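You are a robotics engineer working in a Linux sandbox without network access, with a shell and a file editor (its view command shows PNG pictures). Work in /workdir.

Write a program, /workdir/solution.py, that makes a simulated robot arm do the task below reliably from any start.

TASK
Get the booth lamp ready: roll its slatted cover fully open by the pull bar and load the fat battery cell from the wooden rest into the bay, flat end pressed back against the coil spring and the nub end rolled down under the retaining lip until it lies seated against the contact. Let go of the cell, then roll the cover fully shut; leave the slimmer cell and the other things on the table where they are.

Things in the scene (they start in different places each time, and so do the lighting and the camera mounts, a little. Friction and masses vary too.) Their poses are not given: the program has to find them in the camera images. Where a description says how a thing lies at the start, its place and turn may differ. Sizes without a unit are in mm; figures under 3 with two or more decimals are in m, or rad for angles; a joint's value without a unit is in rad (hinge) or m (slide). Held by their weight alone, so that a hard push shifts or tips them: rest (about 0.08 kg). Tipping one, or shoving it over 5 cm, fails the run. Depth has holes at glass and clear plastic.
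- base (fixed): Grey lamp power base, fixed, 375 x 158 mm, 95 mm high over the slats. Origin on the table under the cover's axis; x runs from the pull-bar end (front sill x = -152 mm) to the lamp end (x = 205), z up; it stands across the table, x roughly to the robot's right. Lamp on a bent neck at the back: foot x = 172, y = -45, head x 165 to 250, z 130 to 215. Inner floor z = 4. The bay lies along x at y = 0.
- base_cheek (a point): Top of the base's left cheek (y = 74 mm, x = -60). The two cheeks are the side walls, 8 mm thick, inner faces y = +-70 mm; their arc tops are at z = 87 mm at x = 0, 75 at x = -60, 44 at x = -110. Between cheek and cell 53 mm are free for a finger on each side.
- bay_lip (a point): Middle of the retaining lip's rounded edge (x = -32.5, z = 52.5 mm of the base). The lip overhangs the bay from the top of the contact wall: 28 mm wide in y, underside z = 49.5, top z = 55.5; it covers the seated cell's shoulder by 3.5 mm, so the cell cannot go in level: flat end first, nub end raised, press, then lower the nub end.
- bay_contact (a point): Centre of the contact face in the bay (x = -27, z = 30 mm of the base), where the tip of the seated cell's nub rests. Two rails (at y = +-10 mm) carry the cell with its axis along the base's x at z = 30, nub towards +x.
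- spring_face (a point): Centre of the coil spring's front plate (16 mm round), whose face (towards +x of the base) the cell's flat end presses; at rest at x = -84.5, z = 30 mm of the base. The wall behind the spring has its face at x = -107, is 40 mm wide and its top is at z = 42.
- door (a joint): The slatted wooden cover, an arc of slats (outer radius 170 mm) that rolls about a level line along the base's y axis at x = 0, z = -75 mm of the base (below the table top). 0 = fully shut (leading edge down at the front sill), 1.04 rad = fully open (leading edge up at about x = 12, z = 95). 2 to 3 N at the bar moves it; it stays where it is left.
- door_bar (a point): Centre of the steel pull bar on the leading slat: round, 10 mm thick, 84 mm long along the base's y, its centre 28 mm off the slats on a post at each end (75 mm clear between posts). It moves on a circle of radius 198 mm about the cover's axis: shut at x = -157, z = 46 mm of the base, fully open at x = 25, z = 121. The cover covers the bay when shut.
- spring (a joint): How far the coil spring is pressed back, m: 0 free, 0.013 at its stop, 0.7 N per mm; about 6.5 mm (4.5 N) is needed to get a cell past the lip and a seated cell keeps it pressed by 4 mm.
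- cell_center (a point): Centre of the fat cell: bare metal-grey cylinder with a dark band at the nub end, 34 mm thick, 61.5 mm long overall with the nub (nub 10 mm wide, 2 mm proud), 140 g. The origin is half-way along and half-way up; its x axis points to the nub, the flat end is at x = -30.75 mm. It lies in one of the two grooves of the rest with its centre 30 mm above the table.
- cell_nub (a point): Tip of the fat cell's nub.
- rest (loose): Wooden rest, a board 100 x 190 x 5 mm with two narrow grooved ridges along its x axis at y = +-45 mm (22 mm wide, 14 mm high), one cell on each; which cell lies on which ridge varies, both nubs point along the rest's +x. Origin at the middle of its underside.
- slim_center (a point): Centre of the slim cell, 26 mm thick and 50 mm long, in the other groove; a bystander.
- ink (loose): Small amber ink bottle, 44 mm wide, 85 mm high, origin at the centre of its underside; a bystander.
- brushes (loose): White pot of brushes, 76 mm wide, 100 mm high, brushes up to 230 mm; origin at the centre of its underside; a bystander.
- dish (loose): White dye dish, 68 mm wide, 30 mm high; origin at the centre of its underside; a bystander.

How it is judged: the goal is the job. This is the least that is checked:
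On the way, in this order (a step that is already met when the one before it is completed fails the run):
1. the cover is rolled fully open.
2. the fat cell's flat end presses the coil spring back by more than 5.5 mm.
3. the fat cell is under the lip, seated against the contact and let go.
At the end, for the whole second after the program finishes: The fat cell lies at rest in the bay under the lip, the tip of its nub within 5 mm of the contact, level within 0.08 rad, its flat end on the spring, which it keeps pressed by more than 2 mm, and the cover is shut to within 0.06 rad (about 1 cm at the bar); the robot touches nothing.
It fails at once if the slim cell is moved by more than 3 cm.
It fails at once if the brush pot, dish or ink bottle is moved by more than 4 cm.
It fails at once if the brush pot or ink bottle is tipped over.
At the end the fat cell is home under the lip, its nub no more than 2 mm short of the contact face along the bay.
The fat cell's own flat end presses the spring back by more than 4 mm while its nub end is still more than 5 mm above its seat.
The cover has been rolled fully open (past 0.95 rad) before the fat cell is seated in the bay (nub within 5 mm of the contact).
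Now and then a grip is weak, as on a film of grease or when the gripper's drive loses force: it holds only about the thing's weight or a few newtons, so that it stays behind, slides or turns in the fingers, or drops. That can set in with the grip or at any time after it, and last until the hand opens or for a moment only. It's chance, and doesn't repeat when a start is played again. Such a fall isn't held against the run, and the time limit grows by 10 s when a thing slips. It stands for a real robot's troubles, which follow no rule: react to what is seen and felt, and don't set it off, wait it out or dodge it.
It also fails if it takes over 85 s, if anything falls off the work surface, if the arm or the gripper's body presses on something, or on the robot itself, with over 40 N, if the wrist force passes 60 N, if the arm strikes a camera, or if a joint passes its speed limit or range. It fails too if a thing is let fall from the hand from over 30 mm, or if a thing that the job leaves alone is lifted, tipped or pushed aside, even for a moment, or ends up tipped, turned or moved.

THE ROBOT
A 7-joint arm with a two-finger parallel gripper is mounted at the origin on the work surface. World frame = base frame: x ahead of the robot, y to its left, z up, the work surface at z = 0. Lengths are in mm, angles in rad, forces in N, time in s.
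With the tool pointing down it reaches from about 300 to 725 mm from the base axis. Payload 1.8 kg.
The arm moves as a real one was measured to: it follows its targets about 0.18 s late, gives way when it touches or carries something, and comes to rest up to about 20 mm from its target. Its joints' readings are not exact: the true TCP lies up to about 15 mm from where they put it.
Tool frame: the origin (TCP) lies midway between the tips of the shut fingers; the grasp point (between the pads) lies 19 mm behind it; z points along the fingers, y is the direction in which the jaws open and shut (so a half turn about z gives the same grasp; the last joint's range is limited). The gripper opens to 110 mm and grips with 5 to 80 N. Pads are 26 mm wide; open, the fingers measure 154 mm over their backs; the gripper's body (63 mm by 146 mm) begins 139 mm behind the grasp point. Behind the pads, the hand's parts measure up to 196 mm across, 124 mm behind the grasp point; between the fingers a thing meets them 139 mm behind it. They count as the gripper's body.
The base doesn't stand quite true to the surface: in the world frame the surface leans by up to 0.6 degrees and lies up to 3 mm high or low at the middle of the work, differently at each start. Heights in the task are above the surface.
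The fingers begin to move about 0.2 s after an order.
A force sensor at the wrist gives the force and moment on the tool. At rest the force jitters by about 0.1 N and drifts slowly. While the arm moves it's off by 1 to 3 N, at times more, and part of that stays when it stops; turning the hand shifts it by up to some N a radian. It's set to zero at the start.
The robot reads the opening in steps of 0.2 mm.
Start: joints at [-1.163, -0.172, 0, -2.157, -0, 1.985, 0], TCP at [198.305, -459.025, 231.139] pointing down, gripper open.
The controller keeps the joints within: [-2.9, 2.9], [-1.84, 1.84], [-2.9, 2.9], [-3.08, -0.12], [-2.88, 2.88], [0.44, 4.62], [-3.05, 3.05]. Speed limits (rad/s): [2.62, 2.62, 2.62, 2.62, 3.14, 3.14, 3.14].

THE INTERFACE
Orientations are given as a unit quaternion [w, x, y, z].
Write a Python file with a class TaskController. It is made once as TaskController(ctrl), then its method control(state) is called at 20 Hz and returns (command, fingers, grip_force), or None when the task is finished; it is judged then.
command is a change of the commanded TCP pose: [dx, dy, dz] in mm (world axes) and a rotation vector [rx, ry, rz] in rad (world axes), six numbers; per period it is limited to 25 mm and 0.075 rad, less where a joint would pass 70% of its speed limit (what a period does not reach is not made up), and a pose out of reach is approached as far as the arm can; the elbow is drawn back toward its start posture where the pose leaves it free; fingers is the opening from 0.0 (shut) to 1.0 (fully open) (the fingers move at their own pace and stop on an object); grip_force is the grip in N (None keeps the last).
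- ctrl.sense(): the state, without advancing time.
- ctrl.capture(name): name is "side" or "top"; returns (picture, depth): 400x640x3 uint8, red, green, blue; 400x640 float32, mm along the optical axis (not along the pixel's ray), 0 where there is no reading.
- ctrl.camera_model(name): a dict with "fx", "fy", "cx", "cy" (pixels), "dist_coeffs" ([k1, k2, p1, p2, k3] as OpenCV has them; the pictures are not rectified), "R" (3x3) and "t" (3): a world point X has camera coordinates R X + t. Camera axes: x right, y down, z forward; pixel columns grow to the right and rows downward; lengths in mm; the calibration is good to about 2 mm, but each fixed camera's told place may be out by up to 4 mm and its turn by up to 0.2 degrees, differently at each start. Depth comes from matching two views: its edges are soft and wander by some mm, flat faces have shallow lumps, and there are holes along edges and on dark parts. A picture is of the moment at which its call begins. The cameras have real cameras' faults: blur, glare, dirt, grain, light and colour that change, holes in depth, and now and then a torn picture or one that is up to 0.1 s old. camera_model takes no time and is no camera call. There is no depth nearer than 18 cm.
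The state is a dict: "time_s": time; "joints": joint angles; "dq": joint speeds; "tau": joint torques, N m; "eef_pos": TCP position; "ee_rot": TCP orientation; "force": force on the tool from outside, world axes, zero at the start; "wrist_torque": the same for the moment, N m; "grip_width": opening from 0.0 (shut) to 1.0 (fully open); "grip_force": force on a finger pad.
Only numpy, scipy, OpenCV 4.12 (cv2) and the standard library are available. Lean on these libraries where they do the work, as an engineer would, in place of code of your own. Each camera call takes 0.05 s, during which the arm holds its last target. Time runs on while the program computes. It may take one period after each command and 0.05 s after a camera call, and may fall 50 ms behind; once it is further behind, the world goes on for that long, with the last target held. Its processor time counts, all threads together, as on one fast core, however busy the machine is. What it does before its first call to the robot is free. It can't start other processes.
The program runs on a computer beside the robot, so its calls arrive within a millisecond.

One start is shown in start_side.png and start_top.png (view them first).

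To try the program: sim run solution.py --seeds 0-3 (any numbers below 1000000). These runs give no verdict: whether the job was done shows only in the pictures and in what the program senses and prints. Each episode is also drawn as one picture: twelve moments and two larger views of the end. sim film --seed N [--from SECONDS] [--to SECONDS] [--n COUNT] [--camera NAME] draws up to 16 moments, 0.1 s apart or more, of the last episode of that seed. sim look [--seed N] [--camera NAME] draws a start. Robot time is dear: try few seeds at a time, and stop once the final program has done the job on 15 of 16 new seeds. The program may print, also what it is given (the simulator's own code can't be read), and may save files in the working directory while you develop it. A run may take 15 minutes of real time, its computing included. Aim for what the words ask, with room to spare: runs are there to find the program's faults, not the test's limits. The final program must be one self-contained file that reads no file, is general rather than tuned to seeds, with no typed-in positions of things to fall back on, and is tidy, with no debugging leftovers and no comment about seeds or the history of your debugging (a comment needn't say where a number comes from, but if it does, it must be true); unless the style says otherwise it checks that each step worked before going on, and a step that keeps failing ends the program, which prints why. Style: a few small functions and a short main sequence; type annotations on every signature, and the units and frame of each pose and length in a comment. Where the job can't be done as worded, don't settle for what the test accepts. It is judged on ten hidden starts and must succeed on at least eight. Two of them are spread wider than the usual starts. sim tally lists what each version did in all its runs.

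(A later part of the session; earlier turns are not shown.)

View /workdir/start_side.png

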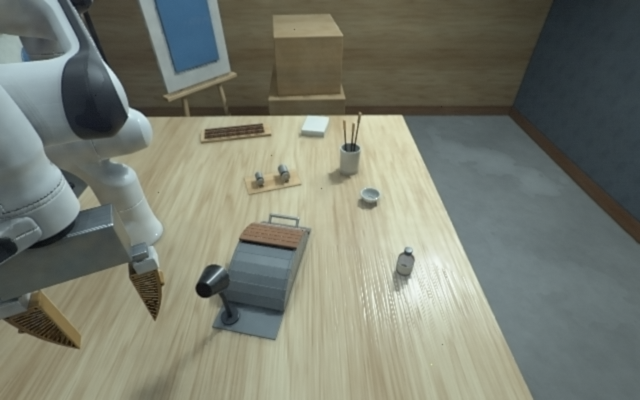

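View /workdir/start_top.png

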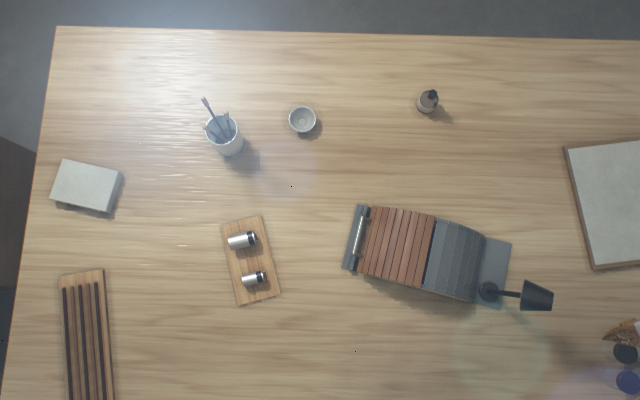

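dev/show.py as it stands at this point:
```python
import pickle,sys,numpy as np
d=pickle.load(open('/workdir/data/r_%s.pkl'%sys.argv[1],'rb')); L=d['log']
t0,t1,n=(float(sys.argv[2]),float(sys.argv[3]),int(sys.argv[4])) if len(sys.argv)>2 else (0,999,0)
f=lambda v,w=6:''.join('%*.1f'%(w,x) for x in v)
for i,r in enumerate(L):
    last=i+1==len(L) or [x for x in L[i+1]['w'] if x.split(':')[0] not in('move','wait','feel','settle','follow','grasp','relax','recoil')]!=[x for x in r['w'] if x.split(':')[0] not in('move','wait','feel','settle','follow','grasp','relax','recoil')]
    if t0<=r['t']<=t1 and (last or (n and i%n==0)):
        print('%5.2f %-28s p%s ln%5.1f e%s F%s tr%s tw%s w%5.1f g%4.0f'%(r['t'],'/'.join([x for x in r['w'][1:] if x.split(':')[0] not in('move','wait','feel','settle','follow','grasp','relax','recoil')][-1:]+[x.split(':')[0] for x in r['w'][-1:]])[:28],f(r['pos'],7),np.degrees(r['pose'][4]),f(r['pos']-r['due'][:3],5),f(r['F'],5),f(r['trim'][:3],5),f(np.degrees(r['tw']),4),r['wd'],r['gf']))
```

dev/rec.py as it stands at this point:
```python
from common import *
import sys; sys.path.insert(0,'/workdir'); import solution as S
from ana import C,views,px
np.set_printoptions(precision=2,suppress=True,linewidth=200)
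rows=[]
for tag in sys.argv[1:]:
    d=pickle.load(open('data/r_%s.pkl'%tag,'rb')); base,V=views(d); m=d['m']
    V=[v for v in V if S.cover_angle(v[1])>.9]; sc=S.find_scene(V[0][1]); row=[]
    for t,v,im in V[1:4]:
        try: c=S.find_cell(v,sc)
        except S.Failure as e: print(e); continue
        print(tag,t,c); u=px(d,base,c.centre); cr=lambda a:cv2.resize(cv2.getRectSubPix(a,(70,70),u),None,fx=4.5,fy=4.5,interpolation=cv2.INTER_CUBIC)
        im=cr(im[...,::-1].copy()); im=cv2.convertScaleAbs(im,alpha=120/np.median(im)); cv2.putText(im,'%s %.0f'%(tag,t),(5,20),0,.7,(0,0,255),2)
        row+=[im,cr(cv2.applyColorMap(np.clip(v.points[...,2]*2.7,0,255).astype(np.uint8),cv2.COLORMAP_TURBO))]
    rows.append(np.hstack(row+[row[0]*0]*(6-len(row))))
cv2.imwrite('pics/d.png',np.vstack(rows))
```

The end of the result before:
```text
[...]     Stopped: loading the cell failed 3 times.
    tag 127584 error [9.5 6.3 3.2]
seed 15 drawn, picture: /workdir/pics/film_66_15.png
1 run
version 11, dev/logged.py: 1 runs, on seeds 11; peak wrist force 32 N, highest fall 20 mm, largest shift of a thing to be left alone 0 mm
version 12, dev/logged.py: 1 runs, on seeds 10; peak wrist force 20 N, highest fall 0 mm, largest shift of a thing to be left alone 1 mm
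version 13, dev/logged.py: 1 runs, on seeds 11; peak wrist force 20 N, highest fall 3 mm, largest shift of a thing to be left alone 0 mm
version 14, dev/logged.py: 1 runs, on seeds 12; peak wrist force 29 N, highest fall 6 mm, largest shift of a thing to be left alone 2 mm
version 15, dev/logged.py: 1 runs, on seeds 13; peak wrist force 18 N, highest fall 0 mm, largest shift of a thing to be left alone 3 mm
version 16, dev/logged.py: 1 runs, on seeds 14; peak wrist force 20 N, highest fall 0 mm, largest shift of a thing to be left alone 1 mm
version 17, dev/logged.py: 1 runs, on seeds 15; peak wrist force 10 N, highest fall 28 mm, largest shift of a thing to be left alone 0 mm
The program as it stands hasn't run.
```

```bash
cd /workdir; python3 dev/show.py 135605 35.2 57 3 | grep -v look | cut -c1-150 | awk 'NR<25 || /press_home|grasp|pick_cell:5[12]/' | tail -75; python3 dev/show.py 127584 25.5 29 2 | cut -c1-150; python3 dev/show.py 119925 28.8 38 4 | cut -c1-150; python3 dev/rec.py 135605 119925
```

View /workdir/pics/d.png

View /workdir/pics/film_66_15.png

```text
35.33 roll_under_lip:553/follow    p  -64.3   -1.7   27.0 ln -8.5 e  0.1 -1.7 -1.6 F 13.6 -0.1  7.0 tr-46.7 -8.3 -0.4 tw 0.3 3.5 0.9 w 30.6 g  50
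35.48 roll_under_lip:553/follow    p  -64.6   -1.8   25.1 ln -6.3 e -0.3 -1.8 -0.9 F 13.3 -0.7  6.9 tr-45.8 -6.7  1.7 tw 0.4 3.1 0.7 w 30.6 g  50
35.63 roll_under_lip:553/follow    p  -75.5   -1.5   18.9 ln -4.3 e-11.0 -1.5 -4.6 F  8.4 -1.0  5.2 tr-39.4 -5.2  3.8 tw 0.3 1.8 0.5 w 32.6 g   5
35.78 roll_under_lip:553/follow    p  -81.3   -1.7   17.8 ln -2.7 e-10.7 -1.7 -3.5 F  8.0 -0.1  1.5 tr-37.1 -4.1  6.3 tw 0.5 1.7 0.4 w 32.9 g   4
35.93 load_cell:591/recoil         p  -94.7   -0.6   17.5 ln -5.6 e-36.2 -0.6 -3.7 F 10.5 -1.0  1.4 tr 25.4  4.3 13.5 tw 0.3-1.1 0.3 w 33.1 g   7
36.08 load_cell:591/recoil         p  -85.2    0.7   18.2 ln -5.6 e-26.6  0.7 -3.0 F -6.1 -0.7  0.7 tr 38.7  3.5 16.1 tw 0.2-0.8 0.4 w 33.1 g   1
36.23 load_cell:591/recoil         p  -43.4    3.0   22.7 ln -5.6 e 15.1  3.0  1.4 F -1.5 -2.5  0.7 tr 34.6  0.3 17.0 tw 0.6-0.6 0.6 w 33.1 g   3
36.38 load_cell:591/recoil         p  -28.9    2.4   26.9 ln -5.6 e 29.7  2.4  5.7 F  4.9  0.9  1.3 tr 21.0 -2.0 15.0 tw 0.5-0.5 1.0 w 33.1 g   1
36.53 load_cell:591/recoil         p  -49.4   -0.1   27.1 ln -5.6 e  9.1 -0.1  5.9 F  1.6  2.1  0.6 tr 14.9 -1.1 12.0 tw 0.1 0.1-0.4 w 33.1 g   2
36.58 load_cell:591/recoil         p  -52.1   -0.2   27.1 ln -5.6 e  6.5 -0.2  5.9 F  0.8  0.9  1.4 tr 14.0 -0.6 10.9 tw 0.0 0.2-0.8 w 33.1 g   2
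36.68 let_go:431/relax             p  -48.9    0.4   26.8 ln -5.6 e  2.3  0.4 -0.2 F -3.5 -0.9  2.7 tr 13.3 -0.9 13.4 tw-0.1 0.2-0.5 w 33.1 g   2
36.78 let_go:431/relax             p  -47.6    0.6   26.7 ln -5.6 e  3.6  0.6 -0.3 F -3.4 -1.1 -0.6 tr  9.5 -2.5 14.1 tw-0.1 0.2-0.4 w 33.1 g   2
36.83 let_go:433/follow            p  -47.8    0.6   26.9 ln -5.6 e  0.0  0.0  0.0 F -2.0 -0.4 -1.4 tr  9.5 -2.5 14.1 tw-0.1 0.2-0.4 w 33.1 g   2
36.98 let_go:433/follow            p  -47.4    0.6   26.9 ln -5.6 e  0.4  0.0  0.1 F -3.9 -0.6 -0.6 tr  9.4 -2.5 14.1 tw-0.1 0.2-0.4 w 33.1 g   2
37.13 let_go:433/follow            p  -45.3    1.6   28.3 ln -5.6 e  2.4  1.0  1.4 F -0.1 -0.1  0.8 tr  8.7 -2.7 13.7 tw-0.2 0.2-0.1 w 49.8 g   0
37.28 let_go:433/follow            p  -42.2    2.8   30.4 ln -5.6 e  5.6  2.2  3.5 F  0.4  0.1  1.8 tr  6.1 -4.3 12.1 tw-0.4 0.1 0.2 w 53.8 g   0
37.43 let_go:434/follow            p  -44.6   -0.1   28.8 ln -5.6 e  3.1 -0.7  1.9 F  0.5  0.1  0.9 tr  4.4 -4.5 10.9 tw-0.1 0.1-0.0 w 54.0 g   0
37.58 let_go:434/follow            p  -47.4   -0.1   30.4 ln -5.6 e  0.8 -0.7 -0.4 F -0.7 -0.4  0.9 tr  4.1 -4.2 10.8 tw-0.3-0.1-0.2 w 54.0 g   0
37.73 let_go:434/follow            p  -47.6    0.4   42.7 ln -5.6 e  1.7 -0.2 -0.1 F  0.1 -0.1  0.0 tr  3.6 -4.2 10.9 tw-0.6-0.2-0.2 w 54.0 g   0
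37.78 let_go:434/follow            p  -47.9   -0.2   48.8 ln -5.6 e  1.9 -0.8  1.2 F  0.2 -0.0  1.3 tr  3.4 -4.2 10.8 tw-0.6-0.2-0.1 w 54.0 g   0
40.27 press_home:603/follow        p  141.7 -177.9  250.5 ln  0.0 e  2.3 -1.8  0.7 F  0.0 -0.2  1.5 tr -2.5 -3.0  5.0 tw-0.4 0.4-1.0 w 54.0 g   0
40.42 press_home:603/follow        p  139.9 -177.7  250.6 ln  0.0 e  1.1 -2.1  0.9 F  0.5 -0.3  2.0 tr -2.8 -2.3  4.8 tw-0.4 0.3-1.3 w 45.0 g   0
40.58 press_home:603/follow        p  132.6 -175.7  250.5 ln  0.0 e  0.1 -6.0  1.4 F  0.9 -1.3  2.2 tr -2.9 -1.6  4.5 tw-0.4 0.1-1.2 w  3.7 g   0
40.73 press_home:603/follow        p  119.6 -163.9  249.8 ln  0.0 e -1.0 -5.6  2.1 F  0.4 -1.0  1.6 tr -2.8 -1.1  4.3 tw-0.7 0.2-1.2 w  0.5 g   0
40.88 press_home:603/follow        p  103.6 -146.5  246.7 ln  0.0 e -0.4 -4.1  1.3 F  0.8 -0.4  2.0 tr -2.8 -0.8  4.2 tw-0.8 0.3-1.1 w  0.5 g   0
41.02 press_home:603/follow        p   83.9 -127.6  242.4 ln  0.0 e  0.6 -5.0  0.2 F  1.3  0.1  1.0 tr -2.8 -0.6  4.1 tw-0.7 0.5-0.9 w  0.5 g   0
41.17 press_home:603/follow        p   60.4 -104.5  239.6 ln  0.0 e  0.8 -4.3  1.7 F  0.5 -0.5  0.9 tr -2.9 -0.3  4.1 tw-0.7 0.7-0.9 w  0.5 g   0
41.33 press_home:603/follow        p   34.3  -79.6  233.5 ln  0.0 e  0.2 -3.6  1.5 F  0.9 -1.2  1.3 tr -2.9 -0.2  4.0 tw-0.8 0.9-0.9 w  0.5 g   0
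41.48 press_home:603/follow        p    7.1  -55.4  224.2 ln  0.0 e -0.8 -4.4  0.3 F -0.6 -1.4  1.1 tr -2.8  0.0  4.0 tw-0.7 0.7-0.9 w  0.5 g   0
41.62 press_home:603/follow        p  -19.8  -30.7  213.4 ln  0.0 e -2.2 -3.9  1.5 F  0.1 -1.0 -0.0 tr -2.8  0.2  3.9 tw-0.6 0.2-0.8 w  0.5 g   0
41.77 press_home:603/follow        p  -42.0   -9.6  191.5 ln  0.0 e -5.0 -1.3  2.2 F -2.3  0.8  2.6 tr -2.6  0.4  3.8 tw-0.7-0.3-0.8 w  0.5 g   0
41.92 press_home:603/follow        p  -48.9   -1.2  153.9 ln  0.0 e -5.6  1.1 -2.4 F -0.3  1.1  2.2 tr -2.2  0.3  3.8 tw-0.3-0.6-0.9 w  0.5 g   0
42.08 press_home:603/follow        p  -47.0   -1.0  119.0 ln  0.0 e -1.9 -0.4 -5.2 F  0.6  0.1  0.1 tr -2.0  0.3  4.1 tw 0.2-0.8-0.8 w  0.5 g   0
42.23 press_home:603/follow        p  -47.7   -1.4   95.8 ln  0.0 e -2.2 -1.2 -1.8 F  0.1  0.2  0.7 tr -1.8  0.5  4.4 tw 0.3-0.8-0.7 w  0.5 g   0
42.33 press_home:603/follow        p  -49.0   -0.7   83.6 ln  0.0 e -3.4 -0.6 -0.7 F  0.0 -0.6  1.3 tr -1.5  0.5  4.5 tw 0.2-0.8-0.8 w  0.5 g   0
42.38 press_home:604/follow        p  -49.2   -0.6   78.0 ln  0.0 e -3.5 -0.6 -1.2 F  0.2 -0.7  1.5 tr -1.2  0.6  4.6 tw 0.2-0.8-0.8 w  0.5 g   0
42.52 press_home:604/follow        p  -47.3   -1.7   66.7 ln  0.0 e -1.6 -1.7 -3.8 F  0.1 -0.5  0.4 tr -0.4  1.1  5.7 tw 0.4-0.8-0.6 w  0.5 g   0
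42.62 press_home:604/follow        p  -46.5   -1.7   66.1 ln  0.0 e -0.7 -1.6 -2.4 F  0.4 -0.4  1.4 tr -0.1  2.0  6.8 tw 0.4-0.7-0.5 w  0.5 g   0
42.67 press_home:606/follow        p  -46.6   -1.5   66.3 ln  0.0 e -0.8 -1.5 -1.7 F  0.0  0.0  0.0 tr  0.1  2.4  7.2 tw 0.4-0.7-0.6 w  0.5 g   0
42.83 press_home:606/follow        p  -47.3   -1.3   66.3 ln  0.0 e -1.6 -1.3 -0.5 F -0.6 -0.0 -0.4 tr  1.0  3.6  8.0 tw 0.3-0.7-0.7 w  0.5 g   0
42.98 press_home:606/follow        p  -46.3   -0.6   66.4 ln  0.0 e -0.5 -0.6  2.3 F -0.2 -0.1 -0.2 tr  1.7  4.2  6.8 tw 0.2-0.6-0.6 w  0.5 g   0
43.12 press_home:606/follow        p  -45.2    0.8   64.9 ln  0.0 e  0.5  0.8  4.2 F -0.3 -0.0  0.1 tr  1.5  4.0  4.6 tw 0.1-0.5-0.5 w  0.5 g   0
43.27 press_home:606/follow        p  -46.2    1.2   58.6 ln  0.0 e -0.4  1.2  1.4 F -0.8 -0.1 -0.4 tr  1.5  3.1  3.3 tw 0.0-0.5-0.5 w  0.5 g   0
43.42 press_home:606/follow        p  -46.3    0.1   52.6 ln  0.0 e -0.5  0.1 -1.0 F  0.1  0.2 -0.9 tr  1.9  2.9  3.5 tw 0.2-0.5-0.6 w  0.5 g   0
43.58 press_home:606/follow        p  -45.3    0.4   51.0 ln  0.0 e  0.5  0.4  0.9 F -0.2  0.2 -0.1 tr  1.9  2.8  3.5 tw 0.2-0.4-0.5 w  0.5 g   0
43.73 press_home:606/follow        p  -45.5    0.9   48.3 ln  0.0 e  0.2  0.9  1.8 F -0.5  0.1 -0.1 tr  1.6  2.3  2.6 tw 0.0-0.4-0.5 w  0.5 g   0
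43.88 press_home:606/follow        p  -45.7    2.6   45.6 ln  0.0 e  0.1  2.6  2.7 F  0.2 -0.9  4.6 tr  1.7  1.4  1.3 tw-0.3-0.4-0.5 w  0.5 g   2
44.02 press_home:606/follow        p  -45.9    2.4   44.7 ln  0.0 e -0.1  2.4  5.5 F  0.9 -1.0  8.3 tr  1.7 -0.7 -1.5 tw-0.4-0.4-0.4 w  0.5 g   5
44.08 press_home:606/follow        p  -45.9    2.5   44.2 ln  0.0 e -0.1  2.5  6.2 F  0.5 -1.7 11.2 tr  1.7 -1.4 -2.5 tw-0.4-0.4-0.4 w  0.5 g   6
51.22 pick_cell:513/follow         p  -59.4    2.4   16.8 ln  0.0 e  0.1  0.5 -0.2 F -0.0 -0.6 -0.6 tr -1.2  1.5  3.8 tw 0.4 0.6 0.7 w 60.0 g   0
51.37 pick_cell:513/follow         p  -59.4    2.1   16.5 ln  0.0 e  0.2  0.2 -0.6 F -0.1 -0.4 -0.3 tr -1.2  1.3  4.1 tw 0.4 0.6 0.6 w 51.0 g   0
51.52 pick_cell:513/follow         p  -59.4    1.6   16.5 ln  0.0 e  0.1 -0.3 -0.5 F -0.2 -1.0  0.9 tr -1.3  1.4  4.3 tw 0.4 0.6 0.5 w 30.6 g  50
51.57 pick_cell:513/follow         p  -59.4    1.6   16.5 ln  0.0 e  0.1 -0.3 -0.5 F -0.0 -1.1  0.8 tr -1.3  1.4  4.4 tw 0.4 0.6 0.5 w 30.6 g  50
25.51 pick_cell:513/follow         p -298.3 -200.9   18.7 ln  0.0 e -0.1  0.2  0.0 F  0.2 -0.0 -0.1 tr -1.2  5.4  1.9 tw 0.5-0.5-0.7 w 60.0 g   0
25.61 pick_cell:513/follow         p -298.1 -200.9   18.3 ln  0.0 e  0.1  0.2 -0.3 F  0.2 -0.1 -0.1 tr -1.2  5.3  2.0 tw 0.5-0.4-0.7 w 51.0 g   0
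25.71 pick_cell:513/follow         p -298.3 -201.1   18.2 ln  0.0 e -0.1  0.1 -0.4 F  0.8 -0.7  1.9 tr -1.2  5.2  2.1 tw 0.5-0.4-0.7 w 30.6 g  50
25.81 pick_cell:513/follow         p -298.3 -201.1   18.2 ln  0.0 e -0.1  0.0 -0.4 F  0.6 -1.1  2.8 tr -1.2  5.2  2.2 tw 0.5-0.4-0.6 w 30.6 g  50
25.91 press_spring:526/follow      p -298.3 -201.1   18.2 ln  0.0 e -0.1  0.0 -0.4 F  0.5 -1.2  3.6 tr -1.2  5.2  2.4 tw 0.4-0.3-0.6 w 30.6 g  50
26.01 press_spring:526/follow      p -298.3 -201.1   18.2 ln  0.0 e -0.1  0.0 -0.6 F  0.6 -1.0  2.8 tr -1.2  5.2  2.5 tw 0.4-0.3-0.6 w 30.6 g  50
26.11 press_spring:526/follow      p -298.4 -201.0   18.5 ln  0.0 e -0.2  0.2 -2.8 F -0.1 -0.0 -1.4 tr -1.1  5.2  2.8 tw 0.4-0.3-0.6 w 30.6 g  50
26.21 press_spring:526/follow      p -299.1 -199.6   21.1 ln  0.0 e -0.9  1.6 -6.4 F  0.6 -0.1 -2.5 tr -1.1  5.1  3.2 tw 0.1-0.4-0.7 w 30.6 g  50
26.31 press_spring:526/follow      p -299.3 -198.3   29.8 ln  0.0 e -1.1  2.9 -8.0 F  0.7  0.5 -2.4 tr -1.0  5.0  3.6 tw 0.0-0.4-0.7 w 30.6 g  50
26.41 press_spring:526/follow      p -298.8 -197.8   46.0 ln -0.2 e -0.6  3.3 -6.1 F  0.7 -0.0 -2.4 tr -1.0  4.8  3.8 tw-0.0-0.2-0.7 w 30.6 g  50
26.51 press_spring:526/follow      p -298.5 -197.4   67.3 ln -2.2 e -0.3  3.8 -2.6 F  0.3  0.4 -0.5 tr -1.0  4.6  4.0 tw-0.2-0.1-0.7 w 34.8 g   0
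26.61 press_spring:526/follow      p -297.7 -196.3   90.1 ln -4.8 e -2.5  2.5  0.9 F -0.3 -0.8  0.8 tr -0.9  4.5  4.0 tw-0.4-0.4-0.8 w 37.1 g   0
26.71 press_spring:526/follow      p -289.7 -191.2  108.6 ln -7.5 e -4.9 -0.9  4.9 F -0.9 -1.4  1.5 tr -0.8  4.5  3.8 tw-0.6-0.8-0.9 w 37.3 g   0
26.81 press_spring:526/follow      p -272.2 -179.3  119.0 ln-10.4 e -2.6 -1.3  5.8 F -0.5 -0.1  0.7 tr -0.7  4.6  3.7 tw-0.9-0.9-1.0 w 37.3 g   0
26.91 press_spring:526/follow      p -249.8 -163.9  123.9 ln-13.4 e  1.9 -0.4  4.3 F  0.1 -0.4  1.0 tr -0.7  4.6  3.5 tw-1.1-0.9-1.0 w 28.4 g   0
27.01 load_cell:591/recoil         p -228.8 -148.5  126.3 ln -6.5 e 10.9 15.1  6.8 F -0.9 -0.4 -0.8 tr -3.2 -1.8  3.7 tw-1.1 1.9-0.2 w  4.2 g   0
27.11 load_cell:591/recoil         p -218.9 -136.6  126.2 ln -6.5 e 20.8 26.9  6.7 F  1.6  3.3  1.6 tr -9.4 -9.4  1.8 tw-1.0 3.3 0.5 w  0.5 g   0
27.21 load_cell:591/recoil         p -229.0 -143.5  120.2 ln -6.5 e 10.7 20.1  0.7 F  2.7  3.0  1.4 tr-13.0-15.9  1.5 tw-0.3 1.7 0.8 w  0.5 g   0
27.31 load_cell:591/recoil         p -247.3 -165.2  113.9 ln -6.5 e -7.6 -1.6 -5.6 F -0.5 -2.1 -0.3 tr-12.1-17.5  3.1 tw 0.5 0.8-0.4 w  0.5 g   0
27.41 load_cell:591/recoil         p -255.1 -179.1  114.8 ln -6.5 e-15.4-15.5 -4.8 F -3.3 -4.2 -1.2 tr -8.5-14.8  4.3 tw 0.7 0.7-1.4 w  0.5 g   0
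27.51 load_cell:591/recoil         p -248.5 -172.9  121.0 ln -6.5 e -8.8 -9.3  1.4 F -1.3  0.2  0.1 tr -5.8-11.5  4.5 tw 0.1 0.4-0.8 w  0.5 g   0
27.61 load_cell:591/recoil         p -237.0 -165.3  123.0 ln -6.5 e  2.7 -1.7  3.4 F  2.6  1.9 -0.6 tr -5.0 -9.7  3.2 tw-0.1 0.3 0.1 w  0.5 g   0
27.71 load_cell:591/recoil         p -235.5 -166.0  121.0 ln -6.5 e  4.2 -2.5  1.5 F  1.7  0.1 -0.4 tr -5.4 -8.6  2.5 tw 0.0 0.3 0.2 w  0.5 g   0
27.81 let_go:433/follow            p -241.2 -170.2  119.8 ln -6.5 e -3.1 -1.9 -0.3 F -0.5 -0.6 -0.3 tr -4.9 -8.3  2.5 tw 0.1 0.4-0.6 w  0.5 g   0
27.91 let_go:433/follow            p -243.8 -171.7  119.6 ln -6.5 e -5.8 -3.4 -0.5 F -1.1 -0.6  0.0 tr -2.9 -7.1  2.7 tw 0.1 0.4-0.9 w  0.5 g   0
28.01 let_go:433/follow            p -241.0 -171.2  119.0 ln -6.5 e -3.0 -2.9 -1.1 F -0.4 -0.7 -0.3 tr -1.5 -5.6  3.0 tw 0.2 0.4-0.6 w  9.5 g   0
28.11 let_go:433/follow            p -237.6 -169.8  118.9 ln -6.5 e  0.4 -1.5 -1.2 F  0.7 -0.1 -0.4 tr -1.4 -4.9  3.8 tw 0.2 0.4-0.2 w 20.9 g   0
28.21 let_go:433/follow            p -237.1 -169.5  118.9 ln -6.5 e  1.0 -1.2 -1.2 F -0.2 -0.3 -0.0 tr -1.9 -4.3  4.6 tw 0.2 0.4-0.1 w 22.4 g   0
28.31 let_go:434/follow            p -237.1 -169.5  119.0 ln -6.5 e  0.9 -1.2 -1.1 F  0.2 -0.1 -0.1 tr -2.3 -3.6  5.2 tw 0.2 0.4-0.1 w 22.4 g   0
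28.41 let_go:434/follow            p -237.2 -169.3  119.5 ln -6.5 e  0.9 -1.0 -1.0 F  0.1  0.1 -0.3 tr -2.6 -3.3  5.4 tw 0.2 0.4-0.1 w 22.4 g   0
28.51 let_go:434/follow            p -237.7 -168.5  121.8 ln -6.5 e  0.8 -0.2 -2.2 F -0.1  0.0 -0.6 tr -2.7 -3.2  5.6 tw-0.1 0.3-0.1 w 22.4 g   0
28.61 let_go:434/follow            p -238.5 -167.0  128.0 ln -6.5 e  0.8  1.3 -3.4 F -0.3 -0.4 -1.1 tr -2.8 -3.4  6.1 tw-0.5 0.1-0.1 w 22.4 g   0
28.71 let_go:434/follow            p -239.0 -167.0  138.8 ln -6.5 e  1.4  1.3 -2.0 F -0.0 -0.3  0.2 tr -3.0 -3.7  6.5 tw-0.6 0.0-0.0 w 22.4 g   0
28.81 look:661/follow              p -240.4 -167.6  151.4 ln -6.5 e  1.0  0.7  2.0 F  0.4 -0.4  0.4 tr -3.2 -3.8  6.3 tw-0.8-0.1 0.0 w 22.4 g   0
28.91 look:661/follow              p -242.2 -167.5  160.0 ln -6.5 e -0.2  0.8  5.4 F -0.0 -0.2  0.9 tr -3.3 -4.0  5.6 tw-1.1-0.2-0.0 w 22.4 g   0
28.85 press_spring:526/follow      p  -50.3   -7.9   75.7 ln-35.0 e  2.5 -5.6 -3.2 F  0.4 -0.1 -0.9 tr -0.5  3.3  7.9 tw 0.1-0.5 1.2 w 30.6 g  50
29.05 press_spring:527/follow      p  -50.7   -4.0   61.9 ln-35.0 e -1.1 -3.5 -4.5 F  0.0 -0.3 -2.0 tr  0.1  5.1  9.8 tw 0.4-0.5 0.8 w 30.6 g  50
29.15 press_spring:527/follow      p  -48.8   -2.8   62.2 ln-35.0 e  0.4 -2.6 -2.4 F  0.5 -0.5 -0.0 tr  0.1  6.1 11.0 tw 0.3-0.4 0.9 w 34.8 g   0
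29.25 press_spring:529/follow      p  -48.7   -0.5   63.9 ln-35.0 e  0.2 -0.4 -0.0 F -1.0  0.0 -0.1 tr  0.0  6.4 11.2 tw 0.0-0.5 1.0 w 37.1 g   0
29.40 press_spring:529/follow      p  -49.2    0.3   64.5 ln-35.0 e -1.0  0.4  1.9 F -0.9 -0.6  0.0 tr  0.5  6.3 10.0 tw-0.1-0.6 1.0 w 37.3 g   0
29.45 press_spring:530/follow      p  -49.1    0.5   64.5 ln-35.0 e  0.0  0.0  0.0 F -2.0  0.0  1.3 tr  0.5  6.3 10.0 tw-0.1-0.6 0.9 w 29.9 g  50
29.65 press_spring:530/follow      p  -49.4    0.7   64.6 ln-35.0 e  0.1  0.2 -0.3 F -0.2 -0.7 -0.3 tr  0.4  6.2 10.1 tw-0.1-0.6 0.9 w 29.9 g  50
29.80 press_spring:531/follow      p  -49.9    1.3   65.2 ln-35.0 e  1.1  1.1 -1.4 F  0.4 -0.6 -0.6 tr -0.2  5.7 10.8 tw-0.2-0.6 0.9 w 29.9 g  50
29.85 press_spring:532/follow      p  -50.4    1.6   65.7 ln-35.0 e  0.8  1.5 -1.2 F  0.1 -0.3 -0.4 tr -0.3  5.5 11.1 tw-0.2-0.6 0.8 w 29.9 g  50
30.05 press_spring:532/follow      p  -53.1    1.9   67.3 ln-35.0 e -0.5  1.8  0.5 F  0.2  0.1 -0.0 tr -0.1  3.2 11.2 tw-0.4-0.7 0.6 w 29.9 g  50
30.25 press_spring:532/follow      p  -54.7    1.5   67.4 ln-35.0 e  1.2  1.5  2.8 F  1.3  0.1  0.5 tr -0.5  1.3  8.7 tw-0.4-0.7 0.4 w 29.9 g  50
30.30 press_spring:532/follow      p  -55.4    1.3   67.4 ln-35.0 e  1.5  1.3  3.5 F  1.6  0.3  1.2 tr -0.8  1.0  7.7 tw-0.4-0.7 0.3 w 29.9 g  50
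30.45 press_spring:537/follow      p  -56.5    1.0   67.1 ln-35.0 e -0.5 -0.1 -0.3 F  1.8  0.4  2.8 tr -7.3  1.1  9.1 tw-0.4-0.4 0.0 w 29.9 g  50
30.65 press_spring:537/follow      p  -56.6    0.9   69.1 ln-35.0 e -0.4 -0.3  1.7 F  1.6 -0.3  0.5 tr-15.9  1.1  8.6 tw-0.4-0.2-0.0 w 29.9 g  50
30.85 press_spring:537/follow      p  -61.7    0.4   71.4 ln-35.0 e -5.0 -0.8  4.1 F  1.8  0.1  1.5 tr-19.2  1.5  6.6 tw-0.4 0.1-0.4 w 29.9 g  50
31.05 press_spring:537/follow      p  -65.4    0.4   72.2 ln-35.0 e -4.6 -0.7  4.9 F  4.2 -0.6  3.9 tr-23.5  2.0  3.6 tw-0.2 0.7-0.5 w 29.9 g  50
31.25 press_spring:537/follow      p  -67.8    0.6   72.6 ln-35.0 e -3.2 -0.5  5.2 F  5.0 -0.5  5.2 tr-29.2  2.2  0.5 tw 0.0 1.4-0.4 w 29.9 g  50
31.45 press_spring:537/follow      p  -70.5    0.8   72.9 ln-35.0 e -3.3 -0.3  5.6 F  6.6 -1.1  6.7 tr-34.7  2.2 -2.4 tw 0.2 2.0-0.5 w 29.9 g  50
31.65 press_spring:537/follow      p  -73.4    1.1   73.6 ln-35.0 e -3.4 -0.0  6.3 F  8.2 -0.8  8.3 tr-39.4  1.9 -4.7 tw 0.3 2.5-0.5 w 29.9 g  50
31.85 press_spring:537/follow      p  -76.3    1.4   75.0 ln-35.0 e -3.5  0.3  7.7 F  8.8 -0.7  9.5 tr-42.4  1.4 -6.7 tw 0.4 3.1-0.6 w 29.9 g  50
32.05 press_spring:537/follow      p  -78.2    1.5   75.9 ln-35.0 e -2.5  0.4  8.6 F 10.1 -0.9 11.5 tr-45.2  0.5 -9.2 tw 0.4 3.6-0.5 w 29.9 g  50
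32.25 press_spring:537/follow      p  -79.6    1.5   76.6 ln-35.0 e -1.9  0.3  9.3 F 10.8 -0.8 12.7 tr-47.8 -0.3-12.0 tw 0.3 3.9-0.5 w 29.9 g  50
32.45 roll_under_lip:553/follow    p  -80.2    1.4   76.8 ln-33.8 e -1.0  0.3  9.5 F 11.7 -0.7 14.5 tr-50.3 -0.9-16.2 tw 0.2 4.3-0.4 w 29.9 g  50
32.65 roll_under_lip:553/follow    p  -80.1    1.4   76.7 ln-31.0 e -0.1  0.5  9.5 F 11.5 -0.8 15.0 tr-54.2 -1.8-20.5 tw 0.2 5.3-0.4 w 29.9 g  50
32.85 roll_under_lip:553/follow    p  -79.6    1.4   75.9 ln-27.9 e  0.5  0.8  9.5 F 12.8 -2.5 20.0 tr-56.0 -4.1-22.6 tw 0.2 7.2 0.1 w 29.9 g  50
33.05 roll_under_lip:553/follow    p  -77.7    0.8   74.3 ln-25.4 e  1.9  0.5  9.4 F 14.1 -3.2 21.8 tr-57.3 -6.2-23.3 tw-0.1 7.9 0.7 w 29.9 g  50
33.25 roll_under_lip:553/follow    p  -75.1    0.1   72.1 ln-23.4 e  3.0  0.0  9.3 F 14.0 -3.4 22.8 tr-58.7 -7.6-23.6 tw-0.5 7.5 1.1 w 29.9 g  50
33.45 roll_under_lip:553/follow    p  -72.7   -0.1   69.8 ln-21.3 e  2.9 -0.2  9.7 F 14.6 -3.2 24.1 tr-59.4 -9.0-23.7 tw-0.6 7.2 1.1 w 29.9 g  50
33.65 roll_under_lip:553/follow    p  -67.5    0.5   64.2 ln-18.9 e  5.7  0.5  7.3 F 17.9 -0.8 18.5 tr-60.0-10.0-23.9 tw-0.6 7.2 0.9 w 29.9 g  50
33.85 roll_under_lip:553/follow    p  -59.9    1.0   51.5 ln-16.5 e  8.3  1.0 -2.0 F 17.2  0.3 16.9 tr-60.0-10.9-20.3 tw-0.3 6.6 1.0 w 29.9 g  50
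34.05 roll_under_lip:553/follow    p  -58.8    1.7   49.3 ln-14.0 e  2.9  1.7 -0.7 F 16.4  0.4 12.5 tr-56.5-12.3-16.1 tw-0.3 5.4 0.9 w 29.9 g  50
34.25 roll_under_lip:553/follow    p  -58.0    1.9   46.6 ln-11.5 e  1.3  1.9  0.4 F 15.5  1.3 13.8 tr-53.4-13.9-12.1 tw-0.6 4.5 0.7 w 29.9 g  50
34.45 roll_under_lip:553/follow    p  -57.5    1.6   44.3 ln -9.1 e  0.7  1.6  1.7 F 15.1  1.1 13.9 tr-50.0-15.4 -9.2 tw-0.7 3.7 0.7 w 29.9 g  50
34.65 roll_under_lip:553/follow    p  -57.1    1.3   42.0 ln -6.9 e  0.5  1.3  3.0 F 14.6  1.6 13.8 tr-47.0-16.2 -7.3 tw-0.8 2.9 0.6 w 29.9 g  50
34.85 roll_under_lip:553/follow    p  -56.7    1.0   39.6 ln -4.8 e  0.4  1.0  4.0 F 14.4  1.8 13.6 tr-43.9-16.5 -5.9 tw-0.9 2.2 0.6 w 29.9 g  50
35.05 roll_under_lip:553/follow    p  -56.6    0.8   35.9 ln -3.1 e  0.2  0.8  3.4 F 12.7  1.4 11.4 tr-42.7-16.8 -5.0 tw-0.9 1.5 0.6 w 29.9 g  50
35.25 roll_under_lip:553/follow    p  -56.8    0.9   31.9 ln -1.6 e -0.2  0.9  2.1 F 13.7  1.5 12.4 tr-42.1-16.9 -3.4 tw-0.9 1.1 0.6 w 29.9 g  50
35.45 roll_under_lip:553/follow    p  -56.8    0.8   31.6 ln -0.6 e  0.0  0.8  4.0 F 12.8  1.3 12.4 tr-41.2-17.1 -2.0 tw-0.9 0.9 0.4 w 29.9 g  50
35.65 roll_under_lip:553/follow    p  -56.8    0.8   31.4 ln -0.1 e  0.0  0.8  5.4 F 13.3  1.2 12.8 tr-41.8-17.2 -1.9 tw-0.9 0.7 0.3 w 29.9 g  50
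35.85 roll_under_lip:553/follow    p  -56.7    0.8   31.3 ln  0.0 e  0.0  0.8  6.2 F 13.2  1.5 13.6 tr-41.1-17.4 -2.5 tw-0.9 0.7 0.2 w 29.9 g  50
36.05 roll_under_lip:553/follow    p  -56.7    0.8   31.2 ln  0.0 e  0.0  0.8  6.4 F 13.2  1.2 14.2 tr-41.0-17.6 -3.4 tw-0.9 0.7 0.2 w 29.9 g  50
36.15 roll_under_lip:553/follow    p  -56.7    0.8   31.2 ln  0.0 e  0.0  0.8  6.4 F 13.1  1.1 14.5 tr-40.9-17.7 -3.8 tw-0.9 0.7 0.2 w 29.9 g  50
36.25 ease_to_contact:560/follow   p  -56.7    0.7   31.2 ln  0.0 e  0.0  0.7  6.4 F 12.9  1.1 14.7 tr-35.8-17.4  1.0 tw-0.9 0.7 0.2 w 29.9 g  50
36.45 ease_to_contact:560/follow   p  -56.5    0.8   31.3 ln  0.0 e  0.2  0.8  6.6 F  9.6  2.2  9.5 tr-26.1-15.3  7.8 tw-0.8 0.4 0.2 w 29.9 g  50
36.65 ease_to_contact:560/follow   p  -56.1    0.9   31.3 ln  0.0 e  0.4  0.9  6.6 F  6.0  1.7  6.7 tr-16.6-12.9 10.9 tw-0.7-0.2 0.1 w 29.9 g  50
36.85 ease_to_contact:560/follow   p  -53.9    0.9   31.3 ln  0.0 e  2.3  0.9  6.6 F  4.5  0.7  5.7 tr-10.1-12.1 11.9 tw-0.5-0.7 0.1 w 29.9 g  50
37.05 ease_to_contact:560/follow   p  -50.1    0.9   31.3 ln  0.0 e  4.1  0.9  6.6 F  2.2  1.0  5.3 tr -5.6-11.9 11.7 tw-0.4-1.0 0.1 w 29.9 g  50
37.25 ease_to_contact:560/follow   p  -47.2    0.8   31.3 ln  0.0 e  3.6  0.8  6.6 F  0.5  1.4  4.9 tr -0.3-10.9 10.9 tw-0.3-1.2 0.1 w 29.9 g  50
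37.45 ease_to_contact:560/follow   p  -46.5    0.8   31.3 ln  0.0 e  1.4  0.8  6.6 F -2.3  1.0  5.2 tr  6.0 -9.9  9.6 tw-0.2-1.6 0.0 w 29.9 g  50
37.65 let_go:431/relax             p  -46.4    1.0   31.9 ln  0.0 e  0.0  0.2  0.6 F -3.1  0.5 -1.8 tr -0.6 -7.8 14.2 tw-0.2-1.9 0.0 w 29.9 g  50
37.85 let_go:433/follow            p  -46.6    0.5   32.3 ln  0.0 e -0.1 -0.4  0.2 F -0.8  0.8 -1.8 tr -0.5 -7.7 14.2 tw-0.1-1.9-0.0 w 29.6 g  50
135605 39.9333 Cell(centre=array([-60.  ,   0.74,  29.43]), heading=array([ 1.  ,  0.03, -0.  ]), pitch=-0.0, askew=False)
135605 47.175 Cell(centre=array([-59.55,   1.87,  29.01]), heading=array([ 1.  , -0.01, -0.  ]), pitch=-0.0, askew=False)
135605 54.7667 Cell(centre=array([-60.08,   1.9 ,  29.53]), heading=array([ 1., -0., -0.]), pitch=-0.0, askew=False)
119925 40.75 Cell(centre=array([-58.96,   0.64,  30.83]), heading=array([ 1.  ,  0.07, -0.  ]), pitch=-0.0, askew=False)
```

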